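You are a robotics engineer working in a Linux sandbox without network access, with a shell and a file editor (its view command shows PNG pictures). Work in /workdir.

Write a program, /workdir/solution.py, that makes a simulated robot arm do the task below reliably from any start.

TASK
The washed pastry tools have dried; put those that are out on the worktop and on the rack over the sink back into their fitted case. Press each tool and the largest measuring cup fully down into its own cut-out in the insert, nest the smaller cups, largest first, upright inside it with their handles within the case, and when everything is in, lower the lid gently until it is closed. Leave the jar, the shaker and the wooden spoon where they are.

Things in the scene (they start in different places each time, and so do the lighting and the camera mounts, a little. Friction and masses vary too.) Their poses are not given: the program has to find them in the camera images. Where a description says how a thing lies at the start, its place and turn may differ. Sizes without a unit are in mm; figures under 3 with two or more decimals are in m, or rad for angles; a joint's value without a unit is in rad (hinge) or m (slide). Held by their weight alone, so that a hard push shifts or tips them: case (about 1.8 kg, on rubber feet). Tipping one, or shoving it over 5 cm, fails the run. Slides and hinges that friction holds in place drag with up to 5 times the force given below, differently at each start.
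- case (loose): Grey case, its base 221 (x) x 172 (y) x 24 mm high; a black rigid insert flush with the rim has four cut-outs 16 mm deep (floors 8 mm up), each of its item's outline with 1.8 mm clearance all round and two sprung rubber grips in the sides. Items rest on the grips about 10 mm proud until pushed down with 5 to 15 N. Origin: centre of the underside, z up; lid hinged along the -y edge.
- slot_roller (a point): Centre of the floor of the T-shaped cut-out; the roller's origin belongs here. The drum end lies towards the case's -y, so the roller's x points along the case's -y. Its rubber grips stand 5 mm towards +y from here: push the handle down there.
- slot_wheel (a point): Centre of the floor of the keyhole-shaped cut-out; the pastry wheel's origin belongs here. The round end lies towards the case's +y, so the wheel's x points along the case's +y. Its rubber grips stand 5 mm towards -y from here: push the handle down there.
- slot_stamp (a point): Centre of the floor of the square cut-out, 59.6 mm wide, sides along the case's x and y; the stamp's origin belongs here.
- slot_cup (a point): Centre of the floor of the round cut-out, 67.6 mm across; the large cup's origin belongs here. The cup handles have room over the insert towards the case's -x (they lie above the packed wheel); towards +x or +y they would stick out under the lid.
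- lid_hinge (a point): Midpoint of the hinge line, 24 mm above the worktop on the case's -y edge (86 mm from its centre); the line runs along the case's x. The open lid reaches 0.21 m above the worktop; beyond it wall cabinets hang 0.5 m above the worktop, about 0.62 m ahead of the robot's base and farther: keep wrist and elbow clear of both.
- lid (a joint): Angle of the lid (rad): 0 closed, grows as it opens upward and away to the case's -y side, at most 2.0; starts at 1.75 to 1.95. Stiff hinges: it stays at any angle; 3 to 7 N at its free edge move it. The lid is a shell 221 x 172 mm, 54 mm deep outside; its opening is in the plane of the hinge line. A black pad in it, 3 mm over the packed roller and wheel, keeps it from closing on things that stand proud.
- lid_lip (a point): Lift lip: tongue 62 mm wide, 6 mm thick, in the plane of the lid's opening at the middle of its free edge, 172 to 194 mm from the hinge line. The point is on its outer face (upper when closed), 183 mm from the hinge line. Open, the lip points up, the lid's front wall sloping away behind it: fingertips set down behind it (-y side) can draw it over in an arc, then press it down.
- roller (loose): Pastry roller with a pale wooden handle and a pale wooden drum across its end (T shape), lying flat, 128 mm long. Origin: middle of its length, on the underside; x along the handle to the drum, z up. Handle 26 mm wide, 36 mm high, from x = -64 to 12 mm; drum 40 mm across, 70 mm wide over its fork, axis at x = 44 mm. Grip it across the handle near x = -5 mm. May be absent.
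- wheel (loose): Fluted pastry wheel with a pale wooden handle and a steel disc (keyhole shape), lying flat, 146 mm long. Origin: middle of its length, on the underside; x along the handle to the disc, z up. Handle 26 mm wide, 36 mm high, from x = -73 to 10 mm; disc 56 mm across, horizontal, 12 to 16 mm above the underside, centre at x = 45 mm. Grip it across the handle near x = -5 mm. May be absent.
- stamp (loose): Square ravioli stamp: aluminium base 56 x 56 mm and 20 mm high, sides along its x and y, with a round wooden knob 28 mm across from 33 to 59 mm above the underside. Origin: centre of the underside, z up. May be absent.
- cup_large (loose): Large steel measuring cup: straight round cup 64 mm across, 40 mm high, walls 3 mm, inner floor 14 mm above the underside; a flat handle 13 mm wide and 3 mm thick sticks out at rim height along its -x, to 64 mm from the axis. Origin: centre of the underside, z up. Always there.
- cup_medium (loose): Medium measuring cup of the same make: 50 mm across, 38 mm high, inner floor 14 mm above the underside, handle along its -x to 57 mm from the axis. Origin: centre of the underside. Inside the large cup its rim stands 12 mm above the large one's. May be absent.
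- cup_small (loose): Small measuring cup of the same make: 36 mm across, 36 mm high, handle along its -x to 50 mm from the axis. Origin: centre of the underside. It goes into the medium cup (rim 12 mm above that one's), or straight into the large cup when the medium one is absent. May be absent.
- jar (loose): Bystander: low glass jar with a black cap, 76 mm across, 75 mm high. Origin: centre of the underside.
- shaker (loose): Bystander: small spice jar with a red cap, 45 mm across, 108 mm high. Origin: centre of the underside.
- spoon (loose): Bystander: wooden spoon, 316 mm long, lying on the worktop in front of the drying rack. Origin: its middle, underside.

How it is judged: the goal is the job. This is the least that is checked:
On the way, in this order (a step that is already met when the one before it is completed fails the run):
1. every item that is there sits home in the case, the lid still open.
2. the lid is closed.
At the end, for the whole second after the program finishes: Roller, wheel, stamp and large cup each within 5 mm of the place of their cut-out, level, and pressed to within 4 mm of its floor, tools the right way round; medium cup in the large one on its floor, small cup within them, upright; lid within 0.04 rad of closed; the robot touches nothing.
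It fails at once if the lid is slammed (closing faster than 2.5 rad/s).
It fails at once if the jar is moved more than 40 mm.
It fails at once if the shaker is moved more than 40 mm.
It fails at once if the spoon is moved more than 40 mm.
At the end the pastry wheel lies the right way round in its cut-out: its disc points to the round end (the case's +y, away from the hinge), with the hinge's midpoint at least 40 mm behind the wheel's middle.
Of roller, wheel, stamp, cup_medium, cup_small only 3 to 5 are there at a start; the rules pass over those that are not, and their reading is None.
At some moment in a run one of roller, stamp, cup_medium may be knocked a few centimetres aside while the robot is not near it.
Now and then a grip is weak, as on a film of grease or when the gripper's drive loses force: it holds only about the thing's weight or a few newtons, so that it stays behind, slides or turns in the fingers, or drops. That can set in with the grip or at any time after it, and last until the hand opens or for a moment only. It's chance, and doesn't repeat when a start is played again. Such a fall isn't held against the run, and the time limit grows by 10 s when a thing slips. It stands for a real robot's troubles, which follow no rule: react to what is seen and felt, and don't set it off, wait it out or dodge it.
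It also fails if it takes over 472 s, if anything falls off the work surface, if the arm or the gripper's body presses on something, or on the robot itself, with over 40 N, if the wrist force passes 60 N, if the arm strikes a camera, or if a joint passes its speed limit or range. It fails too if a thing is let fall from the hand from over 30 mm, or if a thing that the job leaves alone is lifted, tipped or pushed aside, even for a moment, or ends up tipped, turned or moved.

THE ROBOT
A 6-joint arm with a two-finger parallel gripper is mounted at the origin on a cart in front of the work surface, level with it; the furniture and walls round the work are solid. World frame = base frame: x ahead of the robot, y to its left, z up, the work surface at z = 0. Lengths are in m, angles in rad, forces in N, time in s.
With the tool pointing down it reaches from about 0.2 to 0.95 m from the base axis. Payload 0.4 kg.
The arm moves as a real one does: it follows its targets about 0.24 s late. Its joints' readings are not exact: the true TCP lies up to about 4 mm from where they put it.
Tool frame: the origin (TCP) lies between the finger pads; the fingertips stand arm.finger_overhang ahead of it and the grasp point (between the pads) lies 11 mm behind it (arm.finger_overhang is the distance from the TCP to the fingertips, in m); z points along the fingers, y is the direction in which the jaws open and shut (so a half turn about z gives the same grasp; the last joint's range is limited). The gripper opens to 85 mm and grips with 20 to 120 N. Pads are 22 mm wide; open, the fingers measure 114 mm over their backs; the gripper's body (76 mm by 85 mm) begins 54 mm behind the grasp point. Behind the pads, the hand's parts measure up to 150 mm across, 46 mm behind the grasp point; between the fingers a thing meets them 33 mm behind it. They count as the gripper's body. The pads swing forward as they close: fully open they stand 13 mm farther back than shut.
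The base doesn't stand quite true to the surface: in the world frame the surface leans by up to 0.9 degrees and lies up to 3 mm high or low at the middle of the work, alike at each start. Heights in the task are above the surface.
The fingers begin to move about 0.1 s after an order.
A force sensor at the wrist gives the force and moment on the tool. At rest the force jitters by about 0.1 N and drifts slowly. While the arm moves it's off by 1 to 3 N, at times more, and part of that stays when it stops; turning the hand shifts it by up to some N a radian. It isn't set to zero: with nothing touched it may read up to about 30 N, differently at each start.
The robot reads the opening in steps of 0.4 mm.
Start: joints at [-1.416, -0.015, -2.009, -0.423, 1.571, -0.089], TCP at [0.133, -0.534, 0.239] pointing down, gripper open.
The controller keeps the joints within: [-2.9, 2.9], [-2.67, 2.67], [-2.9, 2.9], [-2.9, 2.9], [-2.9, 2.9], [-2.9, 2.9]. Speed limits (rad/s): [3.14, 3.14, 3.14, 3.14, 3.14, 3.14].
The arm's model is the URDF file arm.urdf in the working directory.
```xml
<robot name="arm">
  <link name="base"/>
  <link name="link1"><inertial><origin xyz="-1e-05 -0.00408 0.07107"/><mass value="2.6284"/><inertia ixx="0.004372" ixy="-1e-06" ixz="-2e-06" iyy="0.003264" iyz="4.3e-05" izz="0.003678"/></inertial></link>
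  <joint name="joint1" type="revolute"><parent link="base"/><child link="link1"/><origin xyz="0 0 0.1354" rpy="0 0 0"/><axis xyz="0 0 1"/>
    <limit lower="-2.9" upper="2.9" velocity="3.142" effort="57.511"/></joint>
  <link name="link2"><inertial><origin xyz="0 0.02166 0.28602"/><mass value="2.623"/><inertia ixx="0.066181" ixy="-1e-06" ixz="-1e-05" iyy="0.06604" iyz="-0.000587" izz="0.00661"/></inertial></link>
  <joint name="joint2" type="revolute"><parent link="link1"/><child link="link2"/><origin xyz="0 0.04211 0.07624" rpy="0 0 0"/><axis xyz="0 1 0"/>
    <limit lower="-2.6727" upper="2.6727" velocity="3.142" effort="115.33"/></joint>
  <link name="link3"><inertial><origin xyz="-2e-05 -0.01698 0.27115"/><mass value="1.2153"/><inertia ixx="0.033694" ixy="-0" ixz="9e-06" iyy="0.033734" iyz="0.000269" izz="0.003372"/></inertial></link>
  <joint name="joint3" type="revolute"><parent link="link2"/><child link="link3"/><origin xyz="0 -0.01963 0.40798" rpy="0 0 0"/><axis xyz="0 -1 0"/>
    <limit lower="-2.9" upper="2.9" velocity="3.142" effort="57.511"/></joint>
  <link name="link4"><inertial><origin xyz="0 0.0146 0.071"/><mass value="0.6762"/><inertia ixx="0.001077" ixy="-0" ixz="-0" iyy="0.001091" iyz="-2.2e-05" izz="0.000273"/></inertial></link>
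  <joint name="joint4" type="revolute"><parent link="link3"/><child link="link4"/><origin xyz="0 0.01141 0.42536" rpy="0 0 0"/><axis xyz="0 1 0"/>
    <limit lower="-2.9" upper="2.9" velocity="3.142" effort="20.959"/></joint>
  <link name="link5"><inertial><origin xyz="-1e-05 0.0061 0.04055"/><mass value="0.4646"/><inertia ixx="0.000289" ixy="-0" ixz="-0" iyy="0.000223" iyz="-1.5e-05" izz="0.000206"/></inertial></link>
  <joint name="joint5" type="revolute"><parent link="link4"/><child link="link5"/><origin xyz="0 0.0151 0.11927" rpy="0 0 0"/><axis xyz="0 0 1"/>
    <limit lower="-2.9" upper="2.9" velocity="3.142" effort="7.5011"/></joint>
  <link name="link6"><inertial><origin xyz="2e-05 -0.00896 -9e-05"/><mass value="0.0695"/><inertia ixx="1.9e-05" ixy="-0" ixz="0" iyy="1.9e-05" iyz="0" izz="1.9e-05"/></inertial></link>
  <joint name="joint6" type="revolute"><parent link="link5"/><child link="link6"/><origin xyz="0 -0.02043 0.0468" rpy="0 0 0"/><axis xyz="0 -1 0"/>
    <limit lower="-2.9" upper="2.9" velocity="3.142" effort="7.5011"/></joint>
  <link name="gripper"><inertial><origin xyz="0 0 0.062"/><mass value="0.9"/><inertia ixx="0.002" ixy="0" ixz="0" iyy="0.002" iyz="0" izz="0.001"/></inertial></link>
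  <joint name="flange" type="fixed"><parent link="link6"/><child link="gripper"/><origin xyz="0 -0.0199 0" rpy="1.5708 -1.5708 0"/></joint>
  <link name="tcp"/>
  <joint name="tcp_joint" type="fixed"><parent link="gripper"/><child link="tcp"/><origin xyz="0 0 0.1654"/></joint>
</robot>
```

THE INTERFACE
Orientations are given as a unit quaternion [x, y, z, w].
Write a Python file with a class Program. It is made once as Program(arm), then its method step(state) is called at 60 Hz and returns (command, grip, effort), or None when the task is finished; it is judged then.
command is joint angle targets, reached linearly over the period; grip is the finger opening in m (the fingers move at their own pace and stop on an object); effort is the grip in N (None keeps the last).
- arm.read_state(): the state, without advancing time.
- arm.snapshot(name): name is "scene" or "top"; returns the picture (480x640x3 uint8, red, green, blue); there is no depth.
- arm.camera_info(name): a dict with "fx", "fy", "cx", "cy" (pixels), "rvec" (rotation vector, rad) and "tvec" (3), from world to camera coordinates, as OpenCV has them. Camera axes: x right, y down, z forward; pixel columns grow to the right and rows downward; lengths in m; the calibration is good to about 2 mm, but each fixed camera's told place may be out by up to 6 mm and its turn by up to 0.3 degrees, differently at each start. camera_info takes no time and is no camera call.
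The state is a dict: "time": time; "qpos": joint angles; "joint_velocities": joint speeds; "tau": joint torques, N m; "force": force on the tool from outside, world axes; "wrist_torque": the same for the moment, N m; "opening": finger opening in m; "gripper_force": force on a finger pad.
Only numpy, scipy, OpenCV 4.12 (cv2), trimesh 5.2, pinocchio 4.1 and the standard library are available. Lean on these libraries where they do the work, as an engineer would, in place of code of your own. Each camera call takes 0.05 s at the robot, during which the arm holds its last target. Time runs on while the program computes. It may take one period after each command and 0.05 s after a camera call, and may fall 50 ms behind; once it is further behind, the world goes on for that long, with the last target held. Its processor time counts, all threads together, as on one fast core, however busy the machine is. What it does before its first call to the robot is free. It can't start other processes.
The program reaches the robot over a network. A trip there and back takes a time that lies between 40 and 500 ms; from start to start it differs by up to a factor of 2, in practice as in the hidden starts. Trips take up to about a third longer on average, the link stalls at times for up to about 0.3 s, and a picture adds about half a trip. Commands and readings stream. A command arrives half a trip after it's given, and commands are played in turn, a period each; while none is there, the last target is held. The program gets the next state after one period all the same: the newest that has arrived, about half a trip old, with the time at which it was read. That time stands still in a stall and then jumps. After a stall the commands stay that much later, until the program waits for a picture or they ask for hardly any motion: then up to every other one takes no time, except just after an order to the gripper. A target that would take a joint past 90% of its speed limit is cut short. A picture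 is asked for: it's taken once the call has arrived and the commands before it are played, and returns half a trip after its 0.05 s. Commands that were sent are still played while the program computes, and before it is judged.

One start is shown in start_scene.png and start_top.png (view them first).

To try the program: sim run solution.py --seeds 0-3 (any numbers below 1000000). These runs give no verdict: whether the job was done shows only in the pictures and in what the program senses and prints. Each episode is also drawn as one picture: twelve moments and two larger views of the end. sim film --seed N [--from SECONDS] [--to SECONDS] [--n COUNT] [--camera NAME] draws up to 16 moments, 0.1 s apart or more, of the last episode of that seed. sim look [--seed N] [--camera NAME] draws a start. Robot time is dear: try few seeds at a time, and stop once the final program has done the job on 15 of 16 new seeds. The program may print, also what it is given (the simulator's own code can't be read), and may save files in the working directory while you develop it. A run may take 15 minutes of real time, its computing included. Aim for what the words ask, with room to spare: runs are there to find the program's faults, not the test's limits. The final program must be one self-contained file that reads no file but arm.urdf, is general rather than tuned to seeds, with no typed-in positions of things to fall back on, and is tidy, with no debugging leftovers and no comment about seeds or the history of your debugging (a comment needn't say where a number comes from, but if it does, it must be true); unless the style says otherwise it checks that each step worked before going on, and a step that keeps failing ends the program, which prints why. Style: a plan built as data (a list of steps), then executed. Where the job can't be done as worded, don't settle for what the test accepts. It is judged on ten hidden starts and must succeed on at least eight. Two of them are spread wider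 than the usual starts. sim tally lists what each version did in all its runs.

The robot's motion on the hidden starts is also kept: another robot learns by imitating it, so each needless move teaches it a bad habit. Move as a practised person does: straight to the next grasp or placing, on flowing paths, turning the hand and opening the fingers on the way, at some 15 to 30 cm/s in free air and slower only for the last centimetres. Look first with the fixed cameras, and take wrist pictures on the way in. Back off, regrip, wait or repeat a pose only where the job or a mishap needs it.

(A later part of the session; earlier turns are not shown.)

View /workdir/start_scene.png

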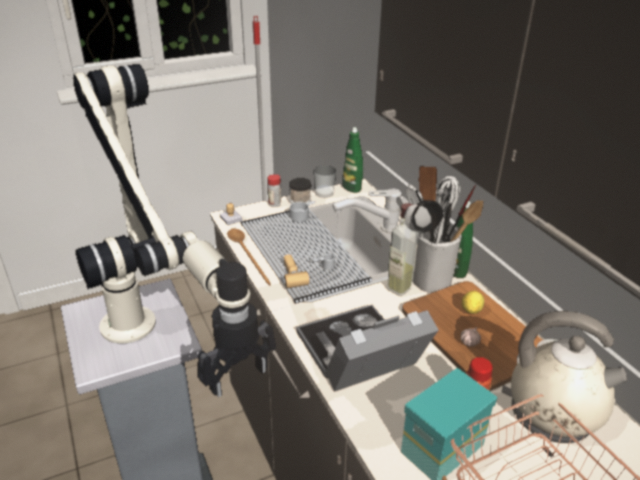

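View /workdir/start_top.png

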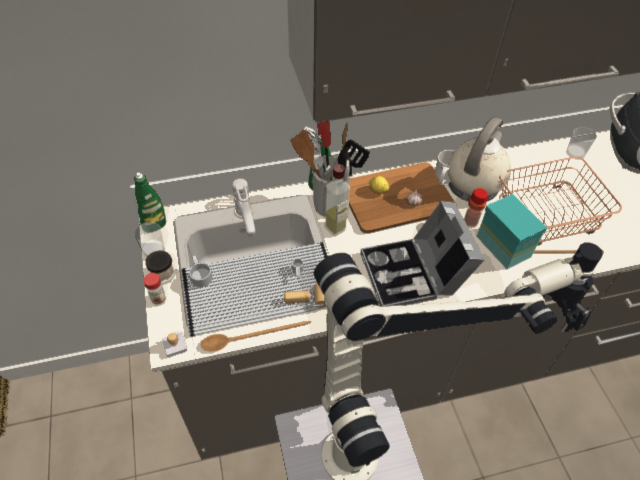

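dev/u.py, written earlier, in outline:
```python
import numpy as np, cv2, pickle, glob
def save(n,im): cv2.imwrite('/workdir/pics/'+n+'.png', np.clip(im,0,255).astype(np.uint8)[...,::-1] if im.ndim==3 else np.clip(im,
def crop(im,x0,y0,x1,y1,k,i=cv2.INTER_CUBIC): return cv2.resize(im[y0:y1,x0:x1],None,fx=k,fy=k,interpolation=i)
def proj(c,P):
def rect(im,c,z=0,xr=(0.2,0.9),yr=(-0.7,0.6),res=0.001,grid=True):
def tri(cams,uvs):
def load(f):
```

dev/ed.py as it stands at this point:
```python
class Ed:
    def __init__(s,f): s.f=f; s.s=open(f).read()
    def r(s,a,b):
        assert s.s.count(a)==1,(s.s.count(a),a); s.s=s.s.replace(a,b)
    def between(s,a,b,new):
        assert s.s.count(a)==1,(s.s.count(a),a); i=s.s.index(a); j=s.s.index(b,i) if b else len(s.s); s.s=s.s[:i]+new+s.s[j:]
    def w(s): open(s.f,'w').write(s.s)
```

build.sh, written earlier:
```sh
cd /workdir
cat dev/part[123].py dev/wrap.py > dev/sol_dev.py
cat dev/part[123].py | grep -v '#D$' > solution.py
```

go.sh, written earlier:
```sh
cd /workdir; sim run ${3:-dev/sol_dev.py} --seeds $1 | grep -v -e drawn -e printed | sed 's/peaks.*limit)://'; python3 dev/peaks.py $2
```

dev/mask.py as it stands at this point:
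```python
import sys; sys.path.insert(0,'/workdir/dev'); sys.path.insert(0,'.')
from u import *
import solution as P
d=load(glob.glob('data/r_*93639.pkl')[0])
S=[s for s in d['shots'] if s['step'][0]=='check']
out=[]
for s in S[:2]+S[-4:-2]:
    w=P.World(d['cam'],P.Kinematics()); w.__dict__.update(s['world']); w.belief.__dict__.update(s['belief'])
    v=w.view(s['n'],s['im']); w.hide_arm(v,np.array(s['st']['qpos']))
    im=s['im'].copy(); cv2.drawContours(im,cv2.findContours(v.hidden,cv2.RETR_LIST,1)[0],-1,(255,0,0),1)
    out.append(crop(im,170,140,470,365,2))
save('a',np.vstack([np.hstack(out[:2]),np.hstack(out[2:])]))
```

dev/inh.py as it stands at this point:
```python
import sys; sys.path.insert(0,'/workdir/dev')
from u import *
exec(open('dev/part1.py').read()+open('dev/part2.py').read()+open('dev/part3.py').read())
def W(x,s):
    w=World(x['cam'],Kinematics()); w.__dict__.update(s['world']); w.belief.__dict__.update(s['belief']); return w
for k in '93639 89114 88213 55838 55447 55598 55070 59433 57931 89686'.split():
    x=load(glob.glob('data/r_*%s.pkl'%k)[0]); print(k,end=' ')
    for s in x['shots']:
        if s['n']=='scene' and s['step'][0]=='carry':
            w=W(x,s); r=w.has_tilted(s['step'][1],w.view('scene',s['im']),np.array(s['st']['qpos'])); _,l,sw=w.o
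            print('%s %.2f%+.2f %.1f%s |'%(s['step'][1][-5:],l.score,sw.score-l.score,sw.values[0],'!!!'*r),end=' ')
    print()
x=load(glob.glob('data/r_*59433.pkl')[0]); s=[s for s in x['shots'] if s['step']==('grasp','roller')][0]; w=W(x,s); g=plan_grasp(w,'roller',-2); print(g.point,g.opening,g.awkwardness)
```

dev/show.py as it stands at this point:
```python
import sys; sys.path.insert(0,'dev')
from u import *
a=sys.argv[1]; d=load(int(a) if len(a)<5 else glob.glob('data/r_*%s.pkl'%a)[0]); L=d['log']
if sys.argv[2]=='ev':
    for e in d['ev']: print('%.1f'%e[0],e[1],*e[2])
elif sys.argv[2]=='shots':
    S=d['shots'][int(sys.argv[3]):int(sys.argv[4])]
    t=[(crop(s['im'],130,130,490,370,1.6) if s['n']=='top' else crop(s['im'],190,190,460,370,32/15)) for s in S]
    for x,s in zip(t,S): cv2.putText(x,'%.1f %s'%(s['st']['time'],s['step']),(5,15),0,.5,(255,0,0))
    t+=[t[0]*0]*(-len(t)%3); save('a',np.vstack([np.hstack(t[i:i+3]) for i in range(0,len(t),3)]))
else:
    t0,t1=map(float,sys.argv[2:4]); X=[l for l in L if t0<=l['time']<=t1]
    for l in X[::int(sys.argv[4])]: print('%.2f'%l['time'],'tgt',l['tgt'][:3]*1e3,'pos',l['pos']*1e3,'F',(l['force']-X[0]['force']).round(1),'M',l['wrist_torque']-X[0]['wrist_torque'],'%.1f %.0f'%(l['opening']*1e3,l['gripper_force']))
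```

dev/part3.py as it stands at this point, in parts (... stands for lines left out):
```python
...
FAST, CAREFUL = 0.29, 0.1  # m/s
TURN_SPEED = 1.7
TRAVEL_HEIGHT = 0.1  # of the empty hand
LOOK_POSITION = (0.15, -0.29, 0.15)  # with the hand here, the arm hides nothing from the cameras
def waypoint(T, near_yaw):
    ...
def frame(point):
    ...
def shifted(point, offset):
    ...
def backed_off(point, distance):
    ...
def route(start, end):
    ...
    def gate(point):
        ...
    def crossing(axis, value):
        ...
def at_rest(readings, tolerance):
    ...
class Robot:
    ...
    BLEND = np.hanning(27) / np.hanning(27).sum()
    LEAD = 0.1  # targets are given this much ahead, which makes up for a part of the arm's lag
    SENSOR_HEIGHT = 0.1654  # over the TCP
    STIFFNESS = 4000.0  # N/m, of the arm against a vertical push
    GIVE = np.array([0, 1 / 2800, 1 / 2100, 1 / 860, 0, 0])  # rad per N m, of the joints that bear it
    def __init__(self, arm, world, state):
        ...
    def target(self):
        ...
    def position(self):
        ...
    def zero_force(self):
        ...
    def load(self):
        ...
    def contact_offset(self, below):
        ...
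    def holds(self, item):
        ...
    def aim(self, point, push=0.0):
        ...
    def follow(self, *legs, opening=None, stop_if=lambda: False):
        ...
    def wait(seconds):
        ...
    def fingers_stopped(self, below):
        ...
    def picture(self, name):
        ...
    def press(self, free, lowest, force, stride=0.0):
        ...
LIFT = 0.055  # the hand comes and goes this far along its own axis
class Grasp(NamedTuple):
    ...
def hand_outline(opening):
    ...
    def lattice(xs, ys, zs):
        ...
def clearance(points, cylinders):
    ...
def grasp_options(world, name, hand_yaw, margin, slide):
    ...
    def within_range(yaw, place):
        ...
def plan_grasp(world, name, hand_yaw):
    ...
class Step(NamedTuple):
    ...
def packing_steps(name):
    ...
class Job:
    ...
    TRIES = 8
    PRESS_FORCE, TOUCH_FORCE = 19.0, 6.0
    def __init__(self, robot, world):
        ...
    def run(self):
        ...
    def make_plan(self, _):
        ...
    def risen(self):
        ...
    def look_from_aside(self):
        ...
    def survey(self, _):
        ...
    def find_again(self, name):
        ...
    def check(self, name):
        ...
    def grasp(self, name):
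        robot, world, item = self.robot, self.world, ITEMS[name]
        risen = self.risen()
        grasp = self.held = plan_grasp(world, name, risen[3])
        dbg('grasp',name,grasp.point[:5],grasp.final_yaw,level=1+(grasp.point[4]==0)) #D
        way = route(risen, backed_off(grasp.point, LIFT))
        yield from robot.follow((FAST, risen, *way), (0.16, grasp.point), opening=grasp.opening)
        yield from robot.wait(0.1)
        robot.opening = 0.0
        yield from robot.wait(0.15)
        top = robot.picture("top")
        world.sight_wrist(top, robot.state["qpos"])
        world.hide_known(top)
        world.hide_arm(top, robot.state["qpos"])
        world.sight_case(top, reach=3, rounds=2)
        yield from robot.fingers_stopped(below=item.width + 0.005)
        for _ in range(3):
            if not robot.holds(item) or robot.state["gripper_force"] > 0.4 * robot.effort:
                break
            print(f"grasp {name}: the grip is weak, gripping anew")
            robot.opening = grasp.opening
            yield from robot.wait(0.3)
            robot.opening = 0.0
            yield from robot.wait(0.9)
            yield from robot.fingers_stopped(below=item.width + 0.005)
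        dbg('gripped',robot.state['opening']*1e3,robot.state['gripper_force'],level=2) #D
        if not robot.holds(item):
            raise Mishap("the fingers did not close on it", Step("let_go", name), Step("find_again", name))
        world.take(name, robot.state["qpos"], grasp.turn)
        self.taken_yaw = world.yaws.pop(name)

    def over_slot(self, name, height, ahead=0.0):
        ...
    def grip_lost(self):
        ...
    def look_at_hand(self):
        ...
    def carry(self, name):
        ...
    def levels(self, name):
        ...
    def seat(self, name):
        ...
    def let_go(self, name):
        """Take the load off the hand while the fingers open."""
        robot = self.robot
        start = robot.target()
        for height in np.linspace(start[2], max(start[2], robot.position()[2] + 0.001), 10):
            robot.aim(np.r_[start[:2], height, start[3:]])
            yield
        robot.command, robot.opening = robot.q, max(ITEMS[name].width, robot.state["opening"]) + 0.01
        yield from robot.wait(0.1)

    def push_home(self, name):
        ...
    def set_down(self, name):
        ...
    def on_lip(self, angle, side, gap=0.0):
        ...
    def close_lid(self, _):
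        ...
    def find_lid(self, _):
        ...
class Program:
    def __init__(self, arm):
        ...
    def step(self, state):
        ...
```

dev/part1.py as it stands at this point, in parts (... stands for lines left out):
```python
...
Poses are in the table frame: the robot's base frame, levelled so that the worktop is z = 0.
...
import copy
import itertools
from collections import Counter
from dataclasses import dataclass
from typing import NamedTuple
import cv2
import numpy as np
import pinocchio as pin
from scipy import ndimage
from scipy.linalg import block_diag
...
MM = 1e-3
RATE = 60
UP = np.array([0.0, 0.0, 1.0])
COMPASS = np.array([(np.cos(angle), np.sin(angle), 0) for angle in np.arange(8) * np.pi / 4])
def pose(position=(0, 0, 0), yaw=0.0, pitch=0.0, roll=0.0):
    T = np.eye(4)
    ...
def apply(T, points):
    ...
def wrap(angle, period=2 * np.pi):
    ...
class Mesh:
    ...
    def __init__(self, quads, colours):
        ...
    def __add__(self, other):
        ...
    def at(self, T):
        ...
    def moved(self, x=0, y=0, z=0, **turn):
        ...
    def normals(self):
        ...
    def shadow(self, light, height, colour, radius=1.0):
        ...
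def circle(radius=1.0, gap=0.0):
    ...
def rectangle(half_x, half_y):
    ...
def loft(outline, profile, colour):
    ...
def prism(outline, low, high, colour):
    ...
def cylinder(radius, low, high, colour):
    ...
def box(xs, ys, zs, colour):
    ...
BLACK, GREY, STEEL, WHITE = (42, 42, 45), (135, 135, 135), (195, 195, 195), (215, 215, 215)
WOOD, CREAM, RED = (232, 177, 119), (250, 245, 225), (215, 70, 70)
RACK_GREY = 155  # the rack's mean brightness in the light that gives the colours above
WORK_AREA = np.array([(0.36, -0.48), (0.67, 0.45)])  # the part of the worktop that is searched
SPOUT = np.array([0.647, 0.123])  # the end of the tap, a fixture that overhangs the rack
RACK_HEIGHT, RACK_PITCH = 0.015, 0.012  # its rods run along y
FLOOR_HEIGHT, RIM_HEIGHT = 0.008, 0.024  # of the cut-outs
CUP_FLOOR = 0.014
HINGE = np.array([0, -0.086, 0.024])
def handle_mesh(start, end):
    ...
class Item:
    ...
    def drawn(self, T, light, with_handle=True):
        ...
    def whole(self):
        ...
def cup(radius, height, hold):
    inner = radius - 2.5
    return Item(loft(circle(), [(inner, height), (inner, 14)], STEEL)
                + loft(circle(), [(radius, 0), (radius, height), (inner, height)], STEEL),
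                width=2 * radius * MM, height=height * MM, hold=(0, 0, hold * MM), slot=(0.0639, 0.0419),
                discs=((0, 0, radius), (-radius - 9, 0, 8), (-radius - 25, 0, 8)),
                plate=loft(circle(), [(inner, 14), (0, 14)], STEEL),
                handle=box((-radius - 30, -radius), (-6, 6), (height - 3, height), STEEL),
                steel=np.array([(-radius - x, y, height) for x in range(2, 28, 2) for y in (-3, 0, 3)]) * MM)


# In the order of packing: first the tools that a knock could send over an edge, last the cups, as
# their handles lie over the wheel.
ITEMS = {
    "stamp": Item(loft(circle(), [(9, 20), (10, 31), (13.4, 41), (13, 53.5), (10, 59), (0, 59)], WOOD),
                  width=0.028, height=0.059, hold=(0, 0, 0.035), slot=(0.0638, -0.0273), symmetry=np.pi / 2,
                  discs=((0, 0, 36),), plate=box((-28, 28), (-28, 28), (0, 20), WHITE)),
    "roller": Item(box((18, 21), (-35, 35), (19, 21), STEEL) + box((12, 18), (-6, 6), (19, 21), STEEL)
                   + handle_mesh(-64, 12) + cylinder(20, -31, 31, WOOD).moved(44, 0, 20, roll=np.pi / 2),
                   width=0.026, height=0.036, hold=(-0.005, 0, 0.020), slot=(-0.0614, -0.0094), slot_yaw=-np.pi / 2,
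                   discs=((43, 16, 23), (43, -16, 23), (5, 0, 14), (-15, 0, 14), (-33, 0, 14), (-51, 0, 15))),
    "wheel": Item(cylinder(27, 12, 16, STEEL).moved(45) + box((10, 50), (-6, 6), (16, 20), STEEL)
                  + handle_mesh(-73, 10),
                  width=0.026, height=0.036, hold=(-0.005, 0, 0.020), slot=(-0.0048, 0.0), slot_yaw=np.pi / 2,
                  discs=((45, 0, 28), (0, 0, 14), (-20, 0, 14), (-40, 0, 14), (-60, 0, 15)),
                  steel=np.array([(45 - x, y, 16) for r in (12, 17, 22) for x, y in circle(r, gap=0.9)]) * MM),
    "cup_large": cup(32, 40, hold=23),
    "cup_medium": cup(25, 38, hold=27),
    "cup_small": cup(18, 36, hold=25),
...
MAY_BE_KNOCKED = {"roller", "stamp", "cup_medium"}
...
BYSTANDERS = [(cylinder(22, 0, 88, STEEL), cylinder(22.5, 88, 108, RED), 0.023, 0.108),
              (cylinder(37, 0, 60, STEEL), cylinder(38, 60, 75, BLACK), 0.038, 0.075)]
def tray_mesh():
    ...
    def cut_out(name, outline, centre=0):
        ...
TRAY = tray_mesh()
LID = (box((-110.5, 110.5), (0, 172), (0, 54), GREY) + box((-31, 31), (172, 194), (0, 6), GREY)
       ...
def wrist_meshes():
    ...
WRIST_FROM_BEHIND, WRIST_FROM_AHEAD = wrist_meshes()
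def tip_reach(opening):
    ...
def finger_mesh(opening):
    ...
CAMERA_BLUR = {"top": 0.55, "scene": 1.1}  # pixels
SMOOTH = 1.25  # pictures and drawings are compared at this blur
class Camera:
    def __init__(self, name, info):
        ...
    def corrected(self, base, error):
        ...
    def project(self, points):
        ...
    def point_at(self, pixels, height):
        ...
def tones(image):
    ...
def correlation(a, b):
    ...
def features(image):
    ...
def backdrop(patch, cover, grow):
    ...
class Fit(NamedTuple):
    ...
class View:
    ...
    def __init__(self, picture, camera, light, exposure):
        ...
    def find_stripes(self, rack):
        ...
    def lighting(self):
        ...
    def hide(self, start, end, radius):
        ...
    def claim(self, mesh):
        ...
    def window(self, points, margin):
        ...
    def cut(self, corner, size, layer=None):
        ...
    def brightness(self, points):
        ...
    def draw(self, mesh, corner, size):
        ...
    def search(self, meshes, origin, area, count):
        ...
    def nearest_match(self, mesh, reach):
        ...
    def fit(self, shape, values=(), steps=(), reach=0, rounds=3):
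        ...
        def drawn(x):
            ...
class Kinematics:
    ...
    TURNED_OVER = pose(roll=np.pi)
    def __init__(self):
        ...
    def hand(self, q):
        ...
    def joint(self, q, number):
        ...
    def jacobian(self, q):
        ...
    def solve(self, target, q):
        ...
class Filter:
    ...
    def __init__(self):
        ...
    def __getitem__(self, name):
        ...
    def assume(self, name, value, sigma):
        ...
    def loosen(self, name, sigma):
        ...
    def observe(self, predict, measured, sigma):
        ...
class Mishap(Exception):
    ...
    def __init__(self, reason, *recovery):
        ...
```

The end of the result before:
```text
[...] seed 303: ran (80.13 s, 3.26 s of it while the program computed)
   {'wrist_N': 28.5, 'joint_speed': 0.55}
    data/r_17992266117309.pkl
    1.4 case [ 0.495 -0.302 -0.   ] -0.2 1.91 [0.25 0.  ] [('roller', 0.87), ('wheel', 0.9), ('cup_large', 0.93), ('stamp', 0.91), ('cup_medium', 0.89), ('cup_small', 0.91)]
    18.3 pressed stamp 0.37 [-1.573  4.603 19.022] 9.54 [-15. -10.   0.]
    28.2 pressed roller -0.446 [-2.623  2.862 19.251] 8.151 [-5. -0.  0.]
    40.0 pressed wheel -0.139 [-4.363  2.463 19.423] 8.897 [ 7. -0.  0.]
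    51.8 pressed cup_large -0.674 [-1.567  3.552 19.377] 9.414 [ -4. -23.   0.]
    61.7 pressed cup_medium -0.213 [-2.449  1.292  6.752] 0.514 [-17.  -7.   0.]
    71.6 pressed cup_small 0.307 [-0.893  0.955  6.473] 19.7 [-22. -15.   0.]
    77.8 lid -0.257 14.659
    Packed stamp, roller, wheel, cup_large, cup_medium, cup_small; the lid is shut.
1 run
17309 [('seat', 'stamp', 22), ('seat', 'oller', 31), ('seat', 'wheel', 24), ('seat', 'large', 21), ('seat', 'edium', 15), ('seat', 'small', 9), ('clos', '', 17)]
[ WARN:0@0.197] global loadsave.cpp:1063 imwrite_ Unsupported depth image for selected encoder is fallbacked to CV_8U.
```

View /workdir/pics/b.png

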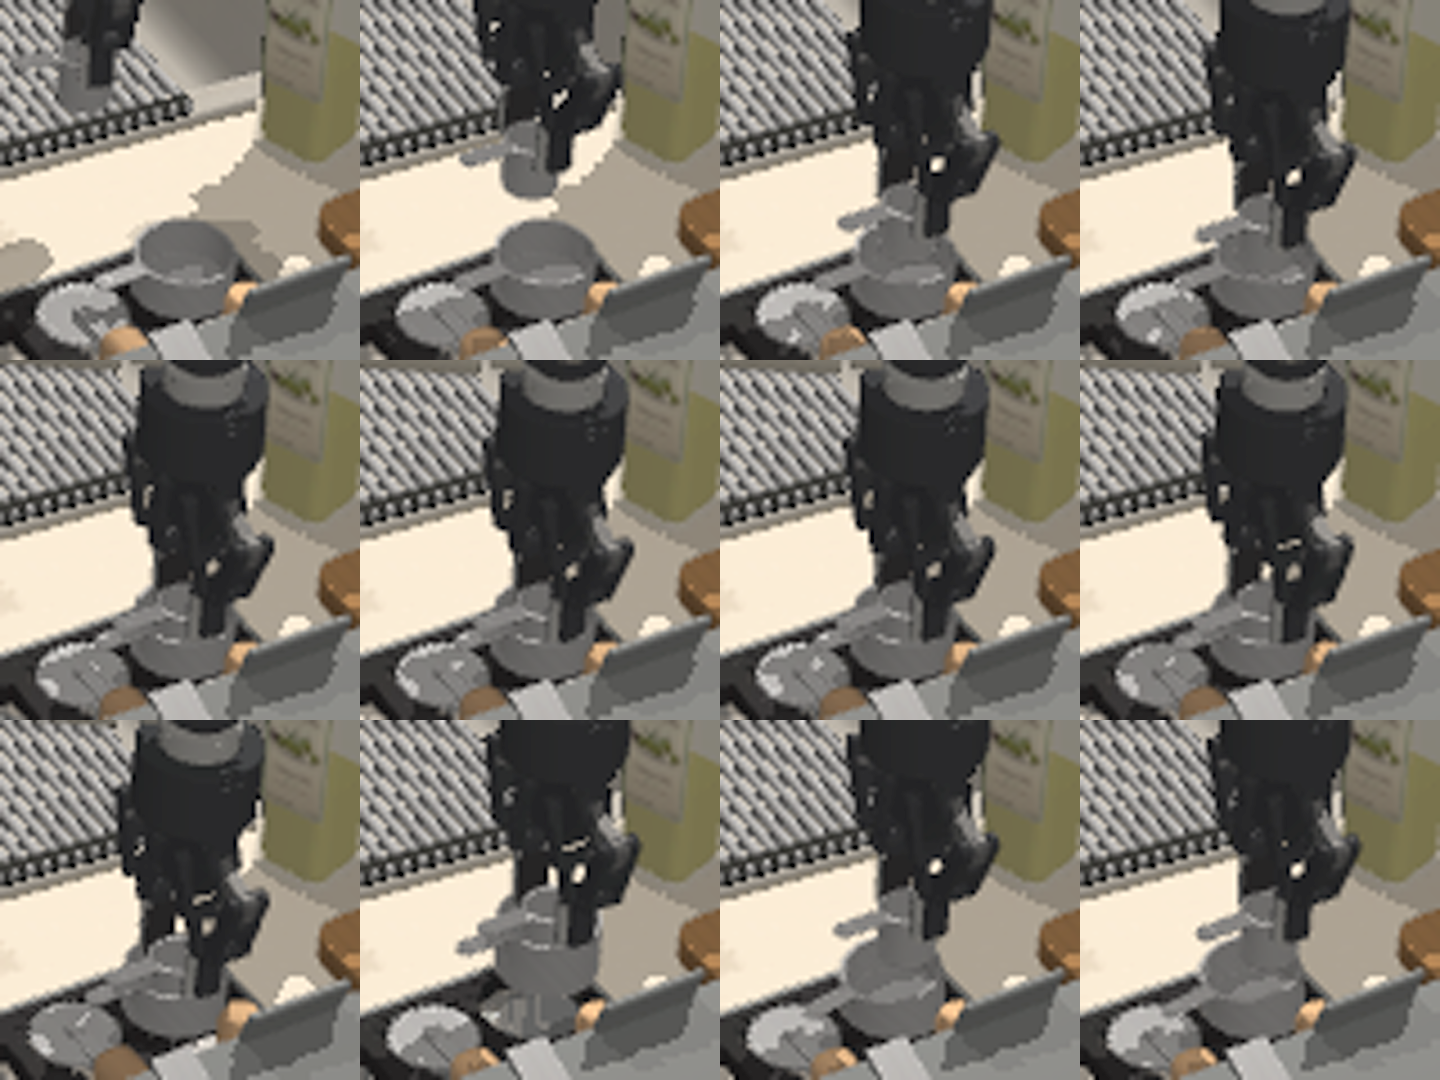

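```bash
cd /workdir && python3 dev/show.py 17309 60.8 63.2 8 | cut -c1-140; python3 dev/show.py 17309 68 70.6 8 | cut -c1-140; python3 dev/show.py 17309 ev | grep -e held -e home| cut -c1-100; python3 - <<'E'
import sys; sys.path.insert(0,'/workdir/dev')
from u import *
exec(open('dev/part1.py').read()+open('dev/part2.py').read())
o=[]
for k in '88213 55447 55598 55070 59433 57931 89686 17309'.split():
    x=load(glob.glob('data/r_*%s.pkl'%k)[0]); t=[]
    for n,st in (('top','grasp'),('scene','carry')):
        s=[s for s in x['shots'] if s['n']==n and s['step']==(st,'cup_small')][0]
        w=World(x['cam'],Kinematics()); w.__dict__.update(s['world']); w.belief.__dict__.update(s['belief']); cam=w.camera(n)
        T=w.case()@w.packed['cup_medium']; c=cam.project(apply(T,(0,0,.03))).astype(int)-18
        im=crop(s['im'],*c,*(c+36),10)
        for r,z,col in ((.0235,.038,(255,0,0)),(.0305,.026,(0,255,0))):
            for p in (cam.project(apply(T,np.c_[circle(r),np.full(20,z)]))-c+.5)*10: cv2.circle(im,tuple(p.astype(int).tolist()),1,col,-1)
        t.append(im)
    o.append(np.vstack(t))
save('a',np.vstack([np.hstack(o[:4]),np.hstack(o[4:])]))
E
```

View /workdir/pics/a.png

```text
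60.80 tgt [ 564.4  -272.97   61.86] pos [ 564.38 -272.94   67.9 ] F [0. 0. 0.] M [0. 0. 0.] 47.5 72
60.93 tgt [ 564.4  -272.97   60.  ] pos [ 564.44 -272.98   66.12] F [ 0.2  0.4 -0.2] M [-0.  0.  0.] 47.5 72
61.07 tgt [ 564.4  -272.97   57.97] pos [ 564.39 -272.96   63.84] F [ 0.2 -0.3 -0.3] M [ 0.   -0.02  0.  ] 47.5 72
61.20 tgt [ 564.4  -272.97   55.86] pos [ 564.4  -272.93   61.78] F [ 0.  -0.4 -0.3] M [ 0.   -0.01  0.01] 47.5 72
61.33 tgt [ 564.4  -272.97   53.86] pos [ 564.42 -272.95   59.87] F [ 0.  -0.1  0. ] M [0.   0.01 0.01] 47.5 72
61.47 tgt [ 564.4  -272.97   52.65] pos [ 564.43 -272.94   57.84] F [0.2 0.1 0.5] M [-0.01  0.02  0.01] 47.5 72
61.60 tgt [ 564.4  -272.97   52.18] pos [ 564.44 -272.98   55.8 ] F [-0.8 -0.3  1.4] M [-0.02  0.06  0.02] 47.5 73
61.73 tgt [ 564.4  -272.97   51.77] pos [ 565.2  -273.22   55.18] F [-2.2  1.3  6.2] M [0.26 0.43 0.  ] 47.5 75
61.87 tgt [ 564.4  -272.97   55.69] pos [ 565.55 -273.25   54.98] F [-6.   3.1 11.3] M [ 0.51  1.23 -0.  ] 47.5 78
62.00 tgt [ 564.4  -272.97   56.18] pos [ 565.68 -273.31   54.94] F [-7.8  3.8 13. ] M [ 0.65  1.59 -0.02] 47.5 79
62.13 tgt [ 564.4  -272.97   59.88] pos [ 565.72 -273.34   54.96] F [-7.7  3.8 12.8] M [ 0.66  1.57 -0.  ] 47.5 79
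62.27 tgt [ 564.33 -271.04   79.52] pos [ 565.21 -272.76   54.69] F [ 0.5 -0.4  0.2] M [-0.02 -0.1   0.01] 49.9 12
62.40 tgt [ 563.78 -255.94   97.5 ] pos [ 564.95 -270.9    54.08] F [0.  0.1 0.3] M [-0.01 -0.    0.02] 59.9 0
62.53 tgt [ 562.73 -227.48  100.25] pos [ 563.29 -270.62   60.36] F [-0.2  0.8  0.3] M [ 0.   -0.02  0.02] 59.9 0
62.67 tgt [ 561.62 -196.99  100.41] pos [ 561.78 -269.34   79.42] F [-0.1 -0.9  0.7] M [ 0.01 -0.03  0.01] 59.9 0
62.80 tgt [ 560.5  -166.49  100.58] pos [ 564.12 -254.41   96.55] F [ 0.4 -0.4  1.2] M [-0.04 -0.01  0.03] 58.3 0
62.93 tgt [ 559.39 -136.    100.74] pos [ 562.97 -227.23  100.  ] F [ 0.7 -0.2  0.3] M [ 0.06 -0.02  0.12] 57.9 0
63.07 tgt [ 558.27 -105.5   100.91] pos [ 561.53 -197.18  100.41] F [ 0.7 -1.3  0.9] M [ 0.08 -0.04  0.19] 57.9 0
63.20 tgt [557.15 -75.   101.07] pos [ 560.58 -166.88  100.83] F [ 0.9 -1.6  0.9] M [ 0.12 -0.07  0.27] 57.9 0
68.35 tgt [ 568.33 -253.38  117.6 ] pos [ 567.05 -254.39  117.56] F [0. 0. 0.] M [0. 0. 0.] 32.3 74
68.48 tgt [ 567.67 -256.68  117.  ] pos [ 567.48 -254.42  117.56] F [-0.3 -0.2 -0.2] M [-0.03  0.   -0.01] 32.3 74
68.62 tgt [ 565.55 -267.27  112.31] pos [ 567.81 -254.14  117.56] F [-0.6 -0.3 -0.2] M [-0.03  0.   -0.01] 32.3 74
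68.75 tgt [ 564.44 -272.78  102.16] pos [ 568.13 -253.87  117.5 ] F [-0.2 -0.1  0.1] M [-0.01  0.02 -0.01] 32.3 74
68.88 tgt [ 564.4  -272.97   95.49] pos [ 569.07 -254.34  116.08] F [ 2.3  3.3 -0.5] M [ 0.37 -0.2  -0.01] 32.3 74
69.02 tgt [ 564.4  -272.97   94.6 ] pos [ 566.15 -266.08  110.53] F [0.3 0.3 1.2] M [-0.02 -0.03 -0.01] 32.3 74
69.15 tgt [ 564.4  -272.97   93.2 ] pos [ 565.16 -273.21  102.69] F [ 0.4 -0.3  0.2] M [-0.01 -0.01 -0.02] 32.3 74
69.28 tgt [ 564.4  -272.97   90.41] pos [ 565.25 -274.25   97.8 ] F [-0.2 -1.1 -0.1] M [-0.02 -0.02 -0.01] 32.3 74
69.42 tgt [ 564.4  -272.97   89.31] pos [ 564.95 -273.96   95.87] F [ 0.3 -0.4  0.2] M [-0.01 -0.   -0.03] 32.3 74
69.55 tgt [ 564.4  -272.97   88.87] pos [ 564.63 -273.72   93.26] F [ 0.1 -0.5  0.2] M [-0.03 -0.01 -0.01] 32.3 74
69.68 tgt [ 564.4  -272.97   88.03] pos [ 564.3  -273.5    90.72] F [ 0.2 -0.3 -0.1] M [-0.02  0.02 -0.01] 32.3 74
69.82 tgt [ 564.4  -272.97   86.73] pos [ 564.24 -273.45   89.54] F [-0.1 -0.5 -0. ] M [-0.01  0.01 -0.  ] 32.3 74
69.95 tgt [ 564.4  -272.97   85.82] pos [ 564.37 -273.52   89.16] F [ 0.  -0.7  0.7] M [-0.01  0.01  0.  ] 32.3 74
70.08 tgt [ 564.4  -272.97   85.17] pos [ 564.81 -273.77   88.84] F [-1.1 -0.3  3. ] M [-0.05  0.17 -0.02] 32.3 74
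70.22 tgt [ 564.4  -272.97   84.39] pos [ 565.19 -273.57   88.03] F [ 0.6 -1.1  0.3] M [-0.02  0.   -0.01] 32.3 74
70.35 tgt [ 564.4  -272.97   80.79] pos [ 564.34 -271.52   84.88] F [-0. -0. -0.] M [ 0.01  0.03 -0.  ] 32.3 74
70.48 tgt [ 564.4  -272.97   78.23] pos [ 564.55 -271.67   84.5 ] F [ 0.2 -0.3  0.1] M [-0.01  0.01 -0.03] 32.3 74
9.6 319 held [-2.27  0.   -9.23] [-2.27  0.9  -9.24]
18.3 788 home [1.87 1.4  0.36]
22.1 961 held [ 0.74  0.   -8.8 ] [ 0.74 -0.86 -8.8 ]
28.2 1300 home [ 0.29  1.36 -0.45]
32.7 1517 held [-0.24  0.   -8.75] [-0.24 -0.88 -8.75]
40.0 1926 home [ 0.9   1.13 -0.12]
44.0 2116 held [ 0.87  0.   -3.34] [ 0.87 -0.94 -3.34]
51.8 2551 home [ 2.12  2.06 -0.67]
55.7 2735 held [ 0.63  0.   -6.45] [ 0.63 -1.12 -6.45]
65.4 3264 held [ 0.75  0.   -7.66] [ 0.75 -0.16 -7.66]
```

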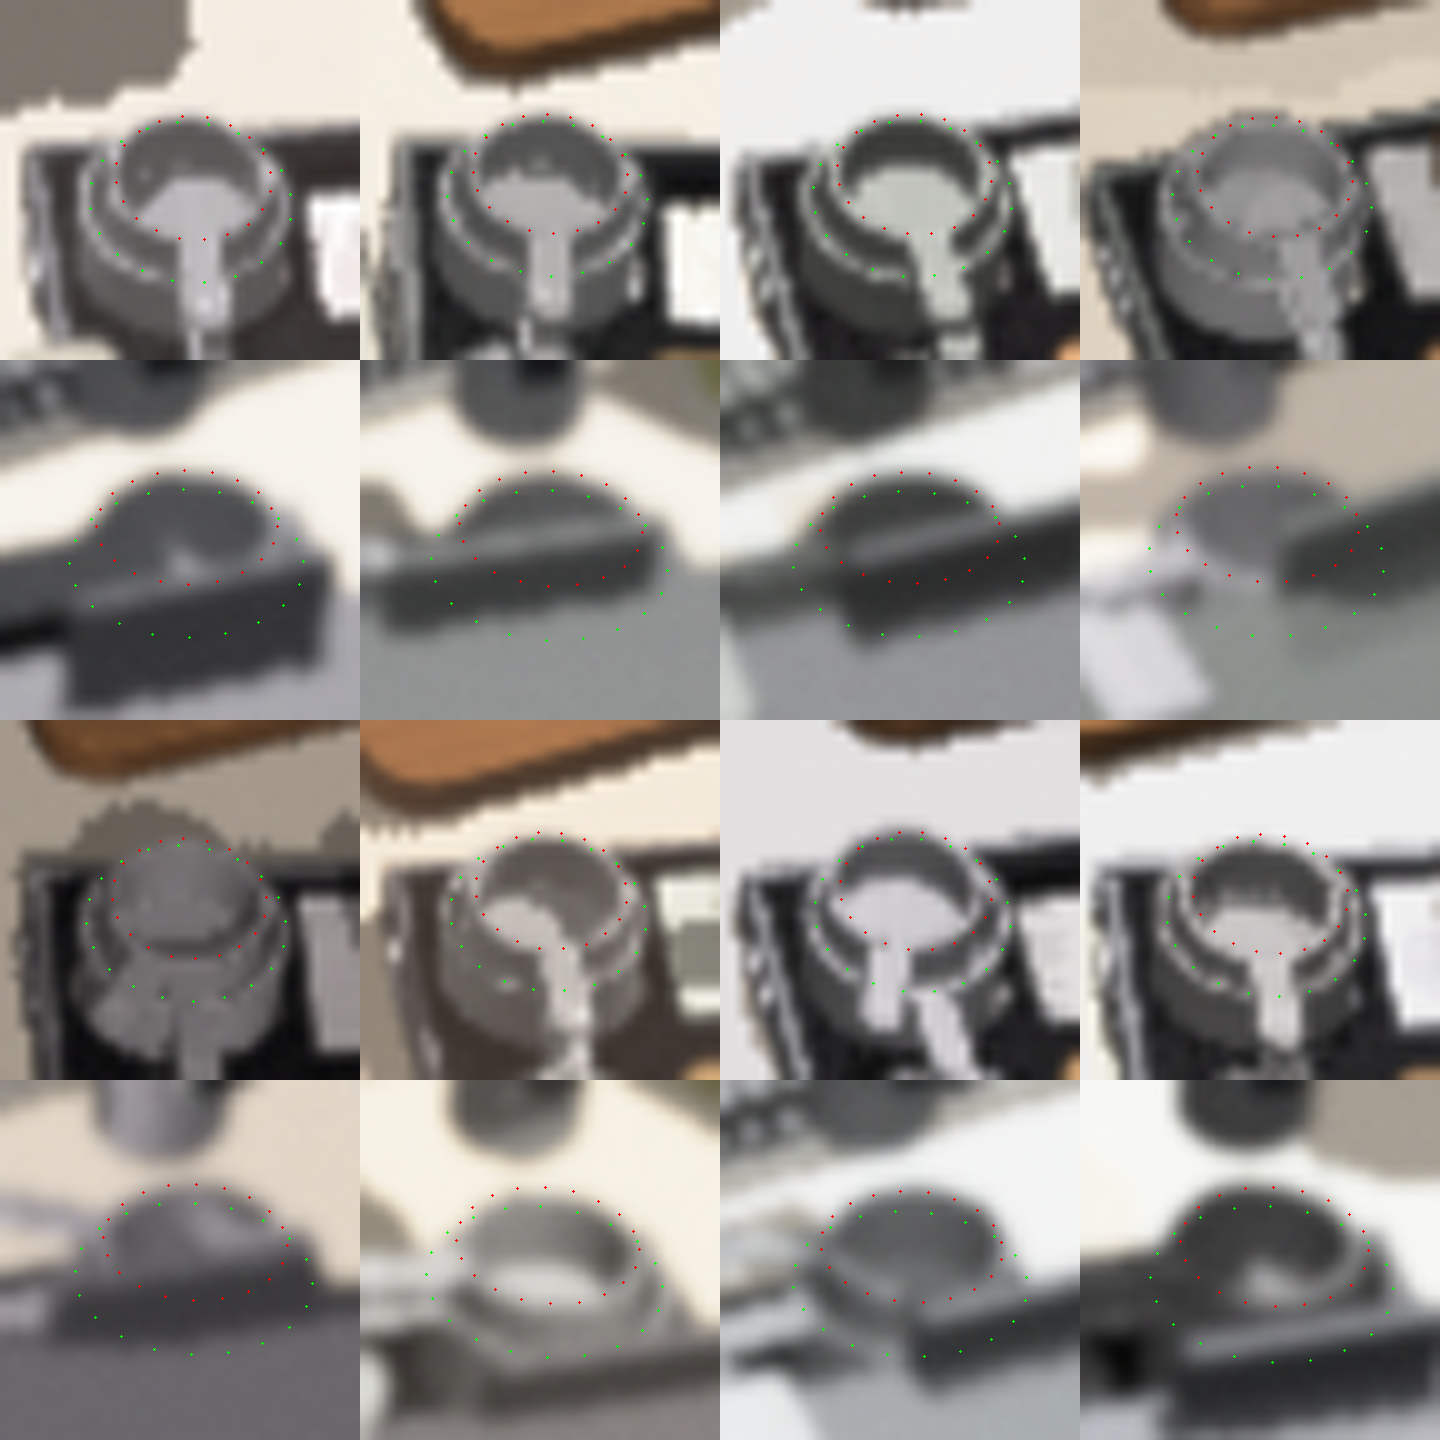

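```bash
cd /workdir && python3 - <<'E'
import sys; sys.path.insert(0,'dev')
from ed import Ed
e=Ed('dev/part3.py')
e.between("        robot.command, robot.opening = robot.q, max","        yield from robot.wait(0.1)\n\n    def push_home",'''        robot.command, width = robot.q, max(ITEMS[name].width, robot.state["opening"])
        if name == "cup_small" and "cup_medium" not in self.present:
            robot.opening = width + 0.002  # any wider, the fingertips could wedge in the large cup and lift it
            yield from robot.wait(0.1)
            yield from robot.follow((0.06, backed_off(robot.target(), 0.014)))
        robot.opening = width + 0.01
''')
e.w()
e=Ed('dev/part1.py'); e.r("cup(18, 36, hold=25)","cup(18, 36, hold=26.5)"); e.w()
E
sh dev/build.sh; sh dev/go.sh 301 1; python3 dev/show.py -1 ev | tail -4;  python3 dev/show.py -1 48 51 8 | cut -c1-140
```

```text
seed 301: ran (59.53 s, 3.71 s of it while the program computed)
   {'wrist_N': 29.78, 'joint_speed': 0.56}
    data/r_17992269260628.pkl
    1.4 case [ 0.499 -0.32   0.   ] 0.056 1.929 [0.651 0.401] [('wheel', 0.94), ('stamp', 0.89), ('cup_small', 0.88), ('cup_large', 0.91), ('roller', 0.39)]
    19.2 pressed stamp -2.125 [-2.895  3.894 19.461] 10.033 [ -9. -16.   0.]
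    30.0 pressed wheel -0.27 [-5.419  3.313 19.368] 8.732 [ 8. 14. -0.]
    39.8 pressed cup_large -0.958 [-5.05   3.514 19.437] 8.584 [  6. -13.   0.]
    50.3 pressed cup_small -1.172 [-1.506  0.692  6.258] 0.02 [-2. -2.  0.]
    57.1 lid -1.416 14.52
    Packed stamp, wheel, cup_large, cup_small; the lid is shut.
1 run
60628 [('seat', 'stamp', 24), ('seat', 'wheel', 28), ('seat', 'large', 27), ('seat', 'small', 12), ('clos', '', 30)]
46.0 2227 step seat cup_small
50.3 2454 pressed cup_small -1.1715678269958034 [-1.51  0.69  6.26] 0.020068879438138454 [-2. -2.  0.]
51.4 2517 step close_lid None
57.1 2862 lid -1.416185108319215 14.520005886907008
48.01 tgt [ 561.09 -275.29   77.58] pos [ 560.98 -276.02   80.28] F [0. 0. 0.] M [0. 0. 0.] 32.3 73
48.14 tgt [ 561.09 -275.29   76.31] pos [ 561.05 -275.66   79.16] F [-0.2 -0.1  0.7] M [ 0.01  0.01 -0.  ] 32.3 73
48.27 tgt [ 561.09 -275.29   75.4 ] pos [ 561.11 -275.42   78.66] F [-0.4 -0.   0.3] M [0.01 0.01 0.04] 32.3 73
48.41 tgt [ 561.09 -275.29   74.59] pos [ 561.18 -275.33   77.95] F [-0.4 -0.1  0.3] M [-0.01 -0.01 -0.  ] 32.3 73
48.54 tgt [ 561.09 -275.29   71.53] pos [ 561.11 -275.26   76.69] F [-0.1  0.1  0.2] M [-0.02 -0.    0.01] 32.3 73
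48.67 tgt [ 561.09 -275.29   69.39] pos [ 561.08 -275.24   75.68] F [-0.4  0.   0.3] M [0.   0.   0.02] 32.3 73
48.81 tgt [ 561.09 -275.29   68.05] pos [ 561.17 -275.3    74.84] F [-0.2  0.1  0.5] M [-0.   -0.    0.03] 32.3 73
48.94 tgt [ 561.09 -275.29   66.41] pos [ 561.11 -275.26   72.34] F [-0.2 -0.   0.2] M [0.   0.01 0.02] 32.3 73
49.08 tgt [ 561.09 -275.29   64.19] pos [ 561.05 -275.22   70.03] F [-0.2 -0.2  0.6] M [0.01 0.   0.02] 32.3 73
49.21 tgt [ 561.09 -275.29   62.24] pos [ 561.08 -275.23   68.48] F [-0.6  0.2  0.4] M [-0.01  0.01  0.04] 32.3 73
49.34 tgt [ 561.09 -275.29   60.61] pos [ 561.16 -275.28   66.97] F [-0.3  0.   0. ] M [-0.03  0.01  0.01] 32.3 73
49.48 tgt [ 561.09 -275.29   58.8 ] pos [ 561.12 -275.25   64.86] F [-0.3 -0.1  0.3] M [-0.02  0.01  0.02] 32.3 73
49.61 tgt [ 561.09 -275.29   56.81] pos [ 561.08 -275.24   62.84] F [-0.1  0.   0.4] M [-0.01  0.02  0.02] 32.3 73
49.74 tgt [ 561.09 -275.29   54.94] pos [ 561.11 -275.25   61.14] F [-0.2  0.2  0.5] M [-0.   -0.    0.02] 32.3 73
49.88 tgt [ 561.09 -275.29   53.61] pos [ 561.14 -275.27   59.4 ] F [-0.6  0.1  0.6] M [ 0.01 -0.01  0.03] 32.3 73
50.01 tgt [ 561.09 -275.29   53.08] pos [ 561.1  -275.24   57.41] F [-0.3  0.1  0.1] M [-0.01 -0.01  0.02] 32.3 73
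50.14 tgt [ 561.09 -275.29   52.51] pos [ 561.09 -275.24   55.52] F [-0.4  0.2 -0.3] M [-0.   -0.    0.02] 32.3 73
50.27 tgt [ 561.09 -275.29   51.65] pos [ 561.68 -275.57   55.06] F [-1.4  0.6  4.6] M [0.1  0.18 0.02] 32.3 74
50.41 tgt [ 561.09 -275.29   52.94] pos [ 562.07 -275.76   55.05] F [-1.6  0.7  7. ] M [0.14 0.28 0.04] 32.3 74
50.54 tgt [ 561.09 -275.29   56.08] pos [ 562.41 -275.92   55.01] F [-1.8  0.7  9.2] M [0.2  0.35 0.03] 32.3 74
50.67 tgt [ 561.09 -275.29   56.13] pos [ 562.82 -276.11   54.96] F [-2.3  1.2 11.7] M [0.28 0.45 0.03] 32.3 74
50.81 tgt [ 561.09 -275.29   58.  ] pos [ 562.91 -276.15   55.01] F [-1.5  0.6 10.8] M [0.16 0.28 0.01] 32.3 74
50.94 tgt [ 561.09 -275.29   63.93] pos [ 561.69 -275.5    54.58] F [-0.5 -0.1  3.1] M [-0.02 -0.03  0.03] 34.7 2
```

```bash
cd /workdir && python3 -m pyflakes solution.py; awk 'length>120' solution.py; for s in 400-403 404-407; do sim run solution.py --seeds $s > dev/out.txt; grep -v -e drawn -e printed dev/out.txt | sed 's/peaks.*limit)://'; [ $(grep -c Packed dev/out.txt) = 4 ] || break; done
```

```text
seed 400: ran (88.68 s, 5.92 s of it while the program computed)
   {'wrist_N': 32.6, 'joint_speed': 0.6}
    Packed stamp, roller, wheel, cup_large, cup_medium, cup_small; the lid is shut.
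seed 401: ran (85.95 s, 3.51 s of it while the program computed)
   {'wrist_N': 29.27, 'joint_speed': 0.54}
    seat stamp: it was not felt to stop on the floor
    Packed stamp, roller, wheel, cup_large, cup_medium, cup_small; the lid is shut.
seed 402: ran (81.8 s, 2.37 s of it while the program computed)
   {'wrist_N': 37.51, 'joint_speed': 0.55}
    Packed stamp, roller, wheel, cup_large, cup_medium, cup_small; the lid is shut.
seed 403: ran (104.97 s, 3.79 s of it while the program computed)
   {'wrist_N': 31.26, 'joint_speed': 0.56}
    seat wheel: caught on the rim, moving over
    seat wheel: caught on the rim, moving over
    seat wheel: caught on the rim, moving over
    seat wheel: caught on the rim, moving over
    seat wheel: caught on the rim, moving over
    seat wheel: it does not go in
    Packed stamp, wheel, cup_large, cup_medium, cup_small; the lid is shut.
4 run
seed 404: ran (62.34 s, 2.33 s of it while the program computed)
   {'wrist_N': 32.01, 'joint_speed': 0.53}
    carry roller: it stayed behind
    Packed roller, cup_large, cup_medium, cup_small; the lid is shut.
seed 405: ran (82.41 s, 1.82 s of it while the program computed)
   {'wrist_N': 31.67, 'joint_speed': 0.55}
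    Packed stamp, roller, wheel, cup_large, cup_medium, cup_small; the lid is shut.
seed 406: ran (78.61 s, 7.5 s of it while the program computed)
   {'wrist_N': 40.91, 'joint_speed': 0.38}
    seat wheel: it was not felt to stop on the floor
    push_home wheel: it is stuck halfway
    grasp wheel: the fingers did not close on it
    grasp wheel: the fingers did not close on it
    grasp wheel: the fingers did not close on it
    grasp wheel: the fingers did not close on it
    grasp wheel: the fingers did not close on it
    grasp wheel: the fingers did not close on it
    Giving up after 8 failures with wheel.
seed 407: ran (58.67 s, 1.62 s of it while the program computed)
   {'wrist_N': 32.9, 'joint_speed': 0.55}
    grasp roller: the grip is weak, gripping anew
    Packed stamp, roller, wheel, cup_large; the lid is shut.
4 run
```

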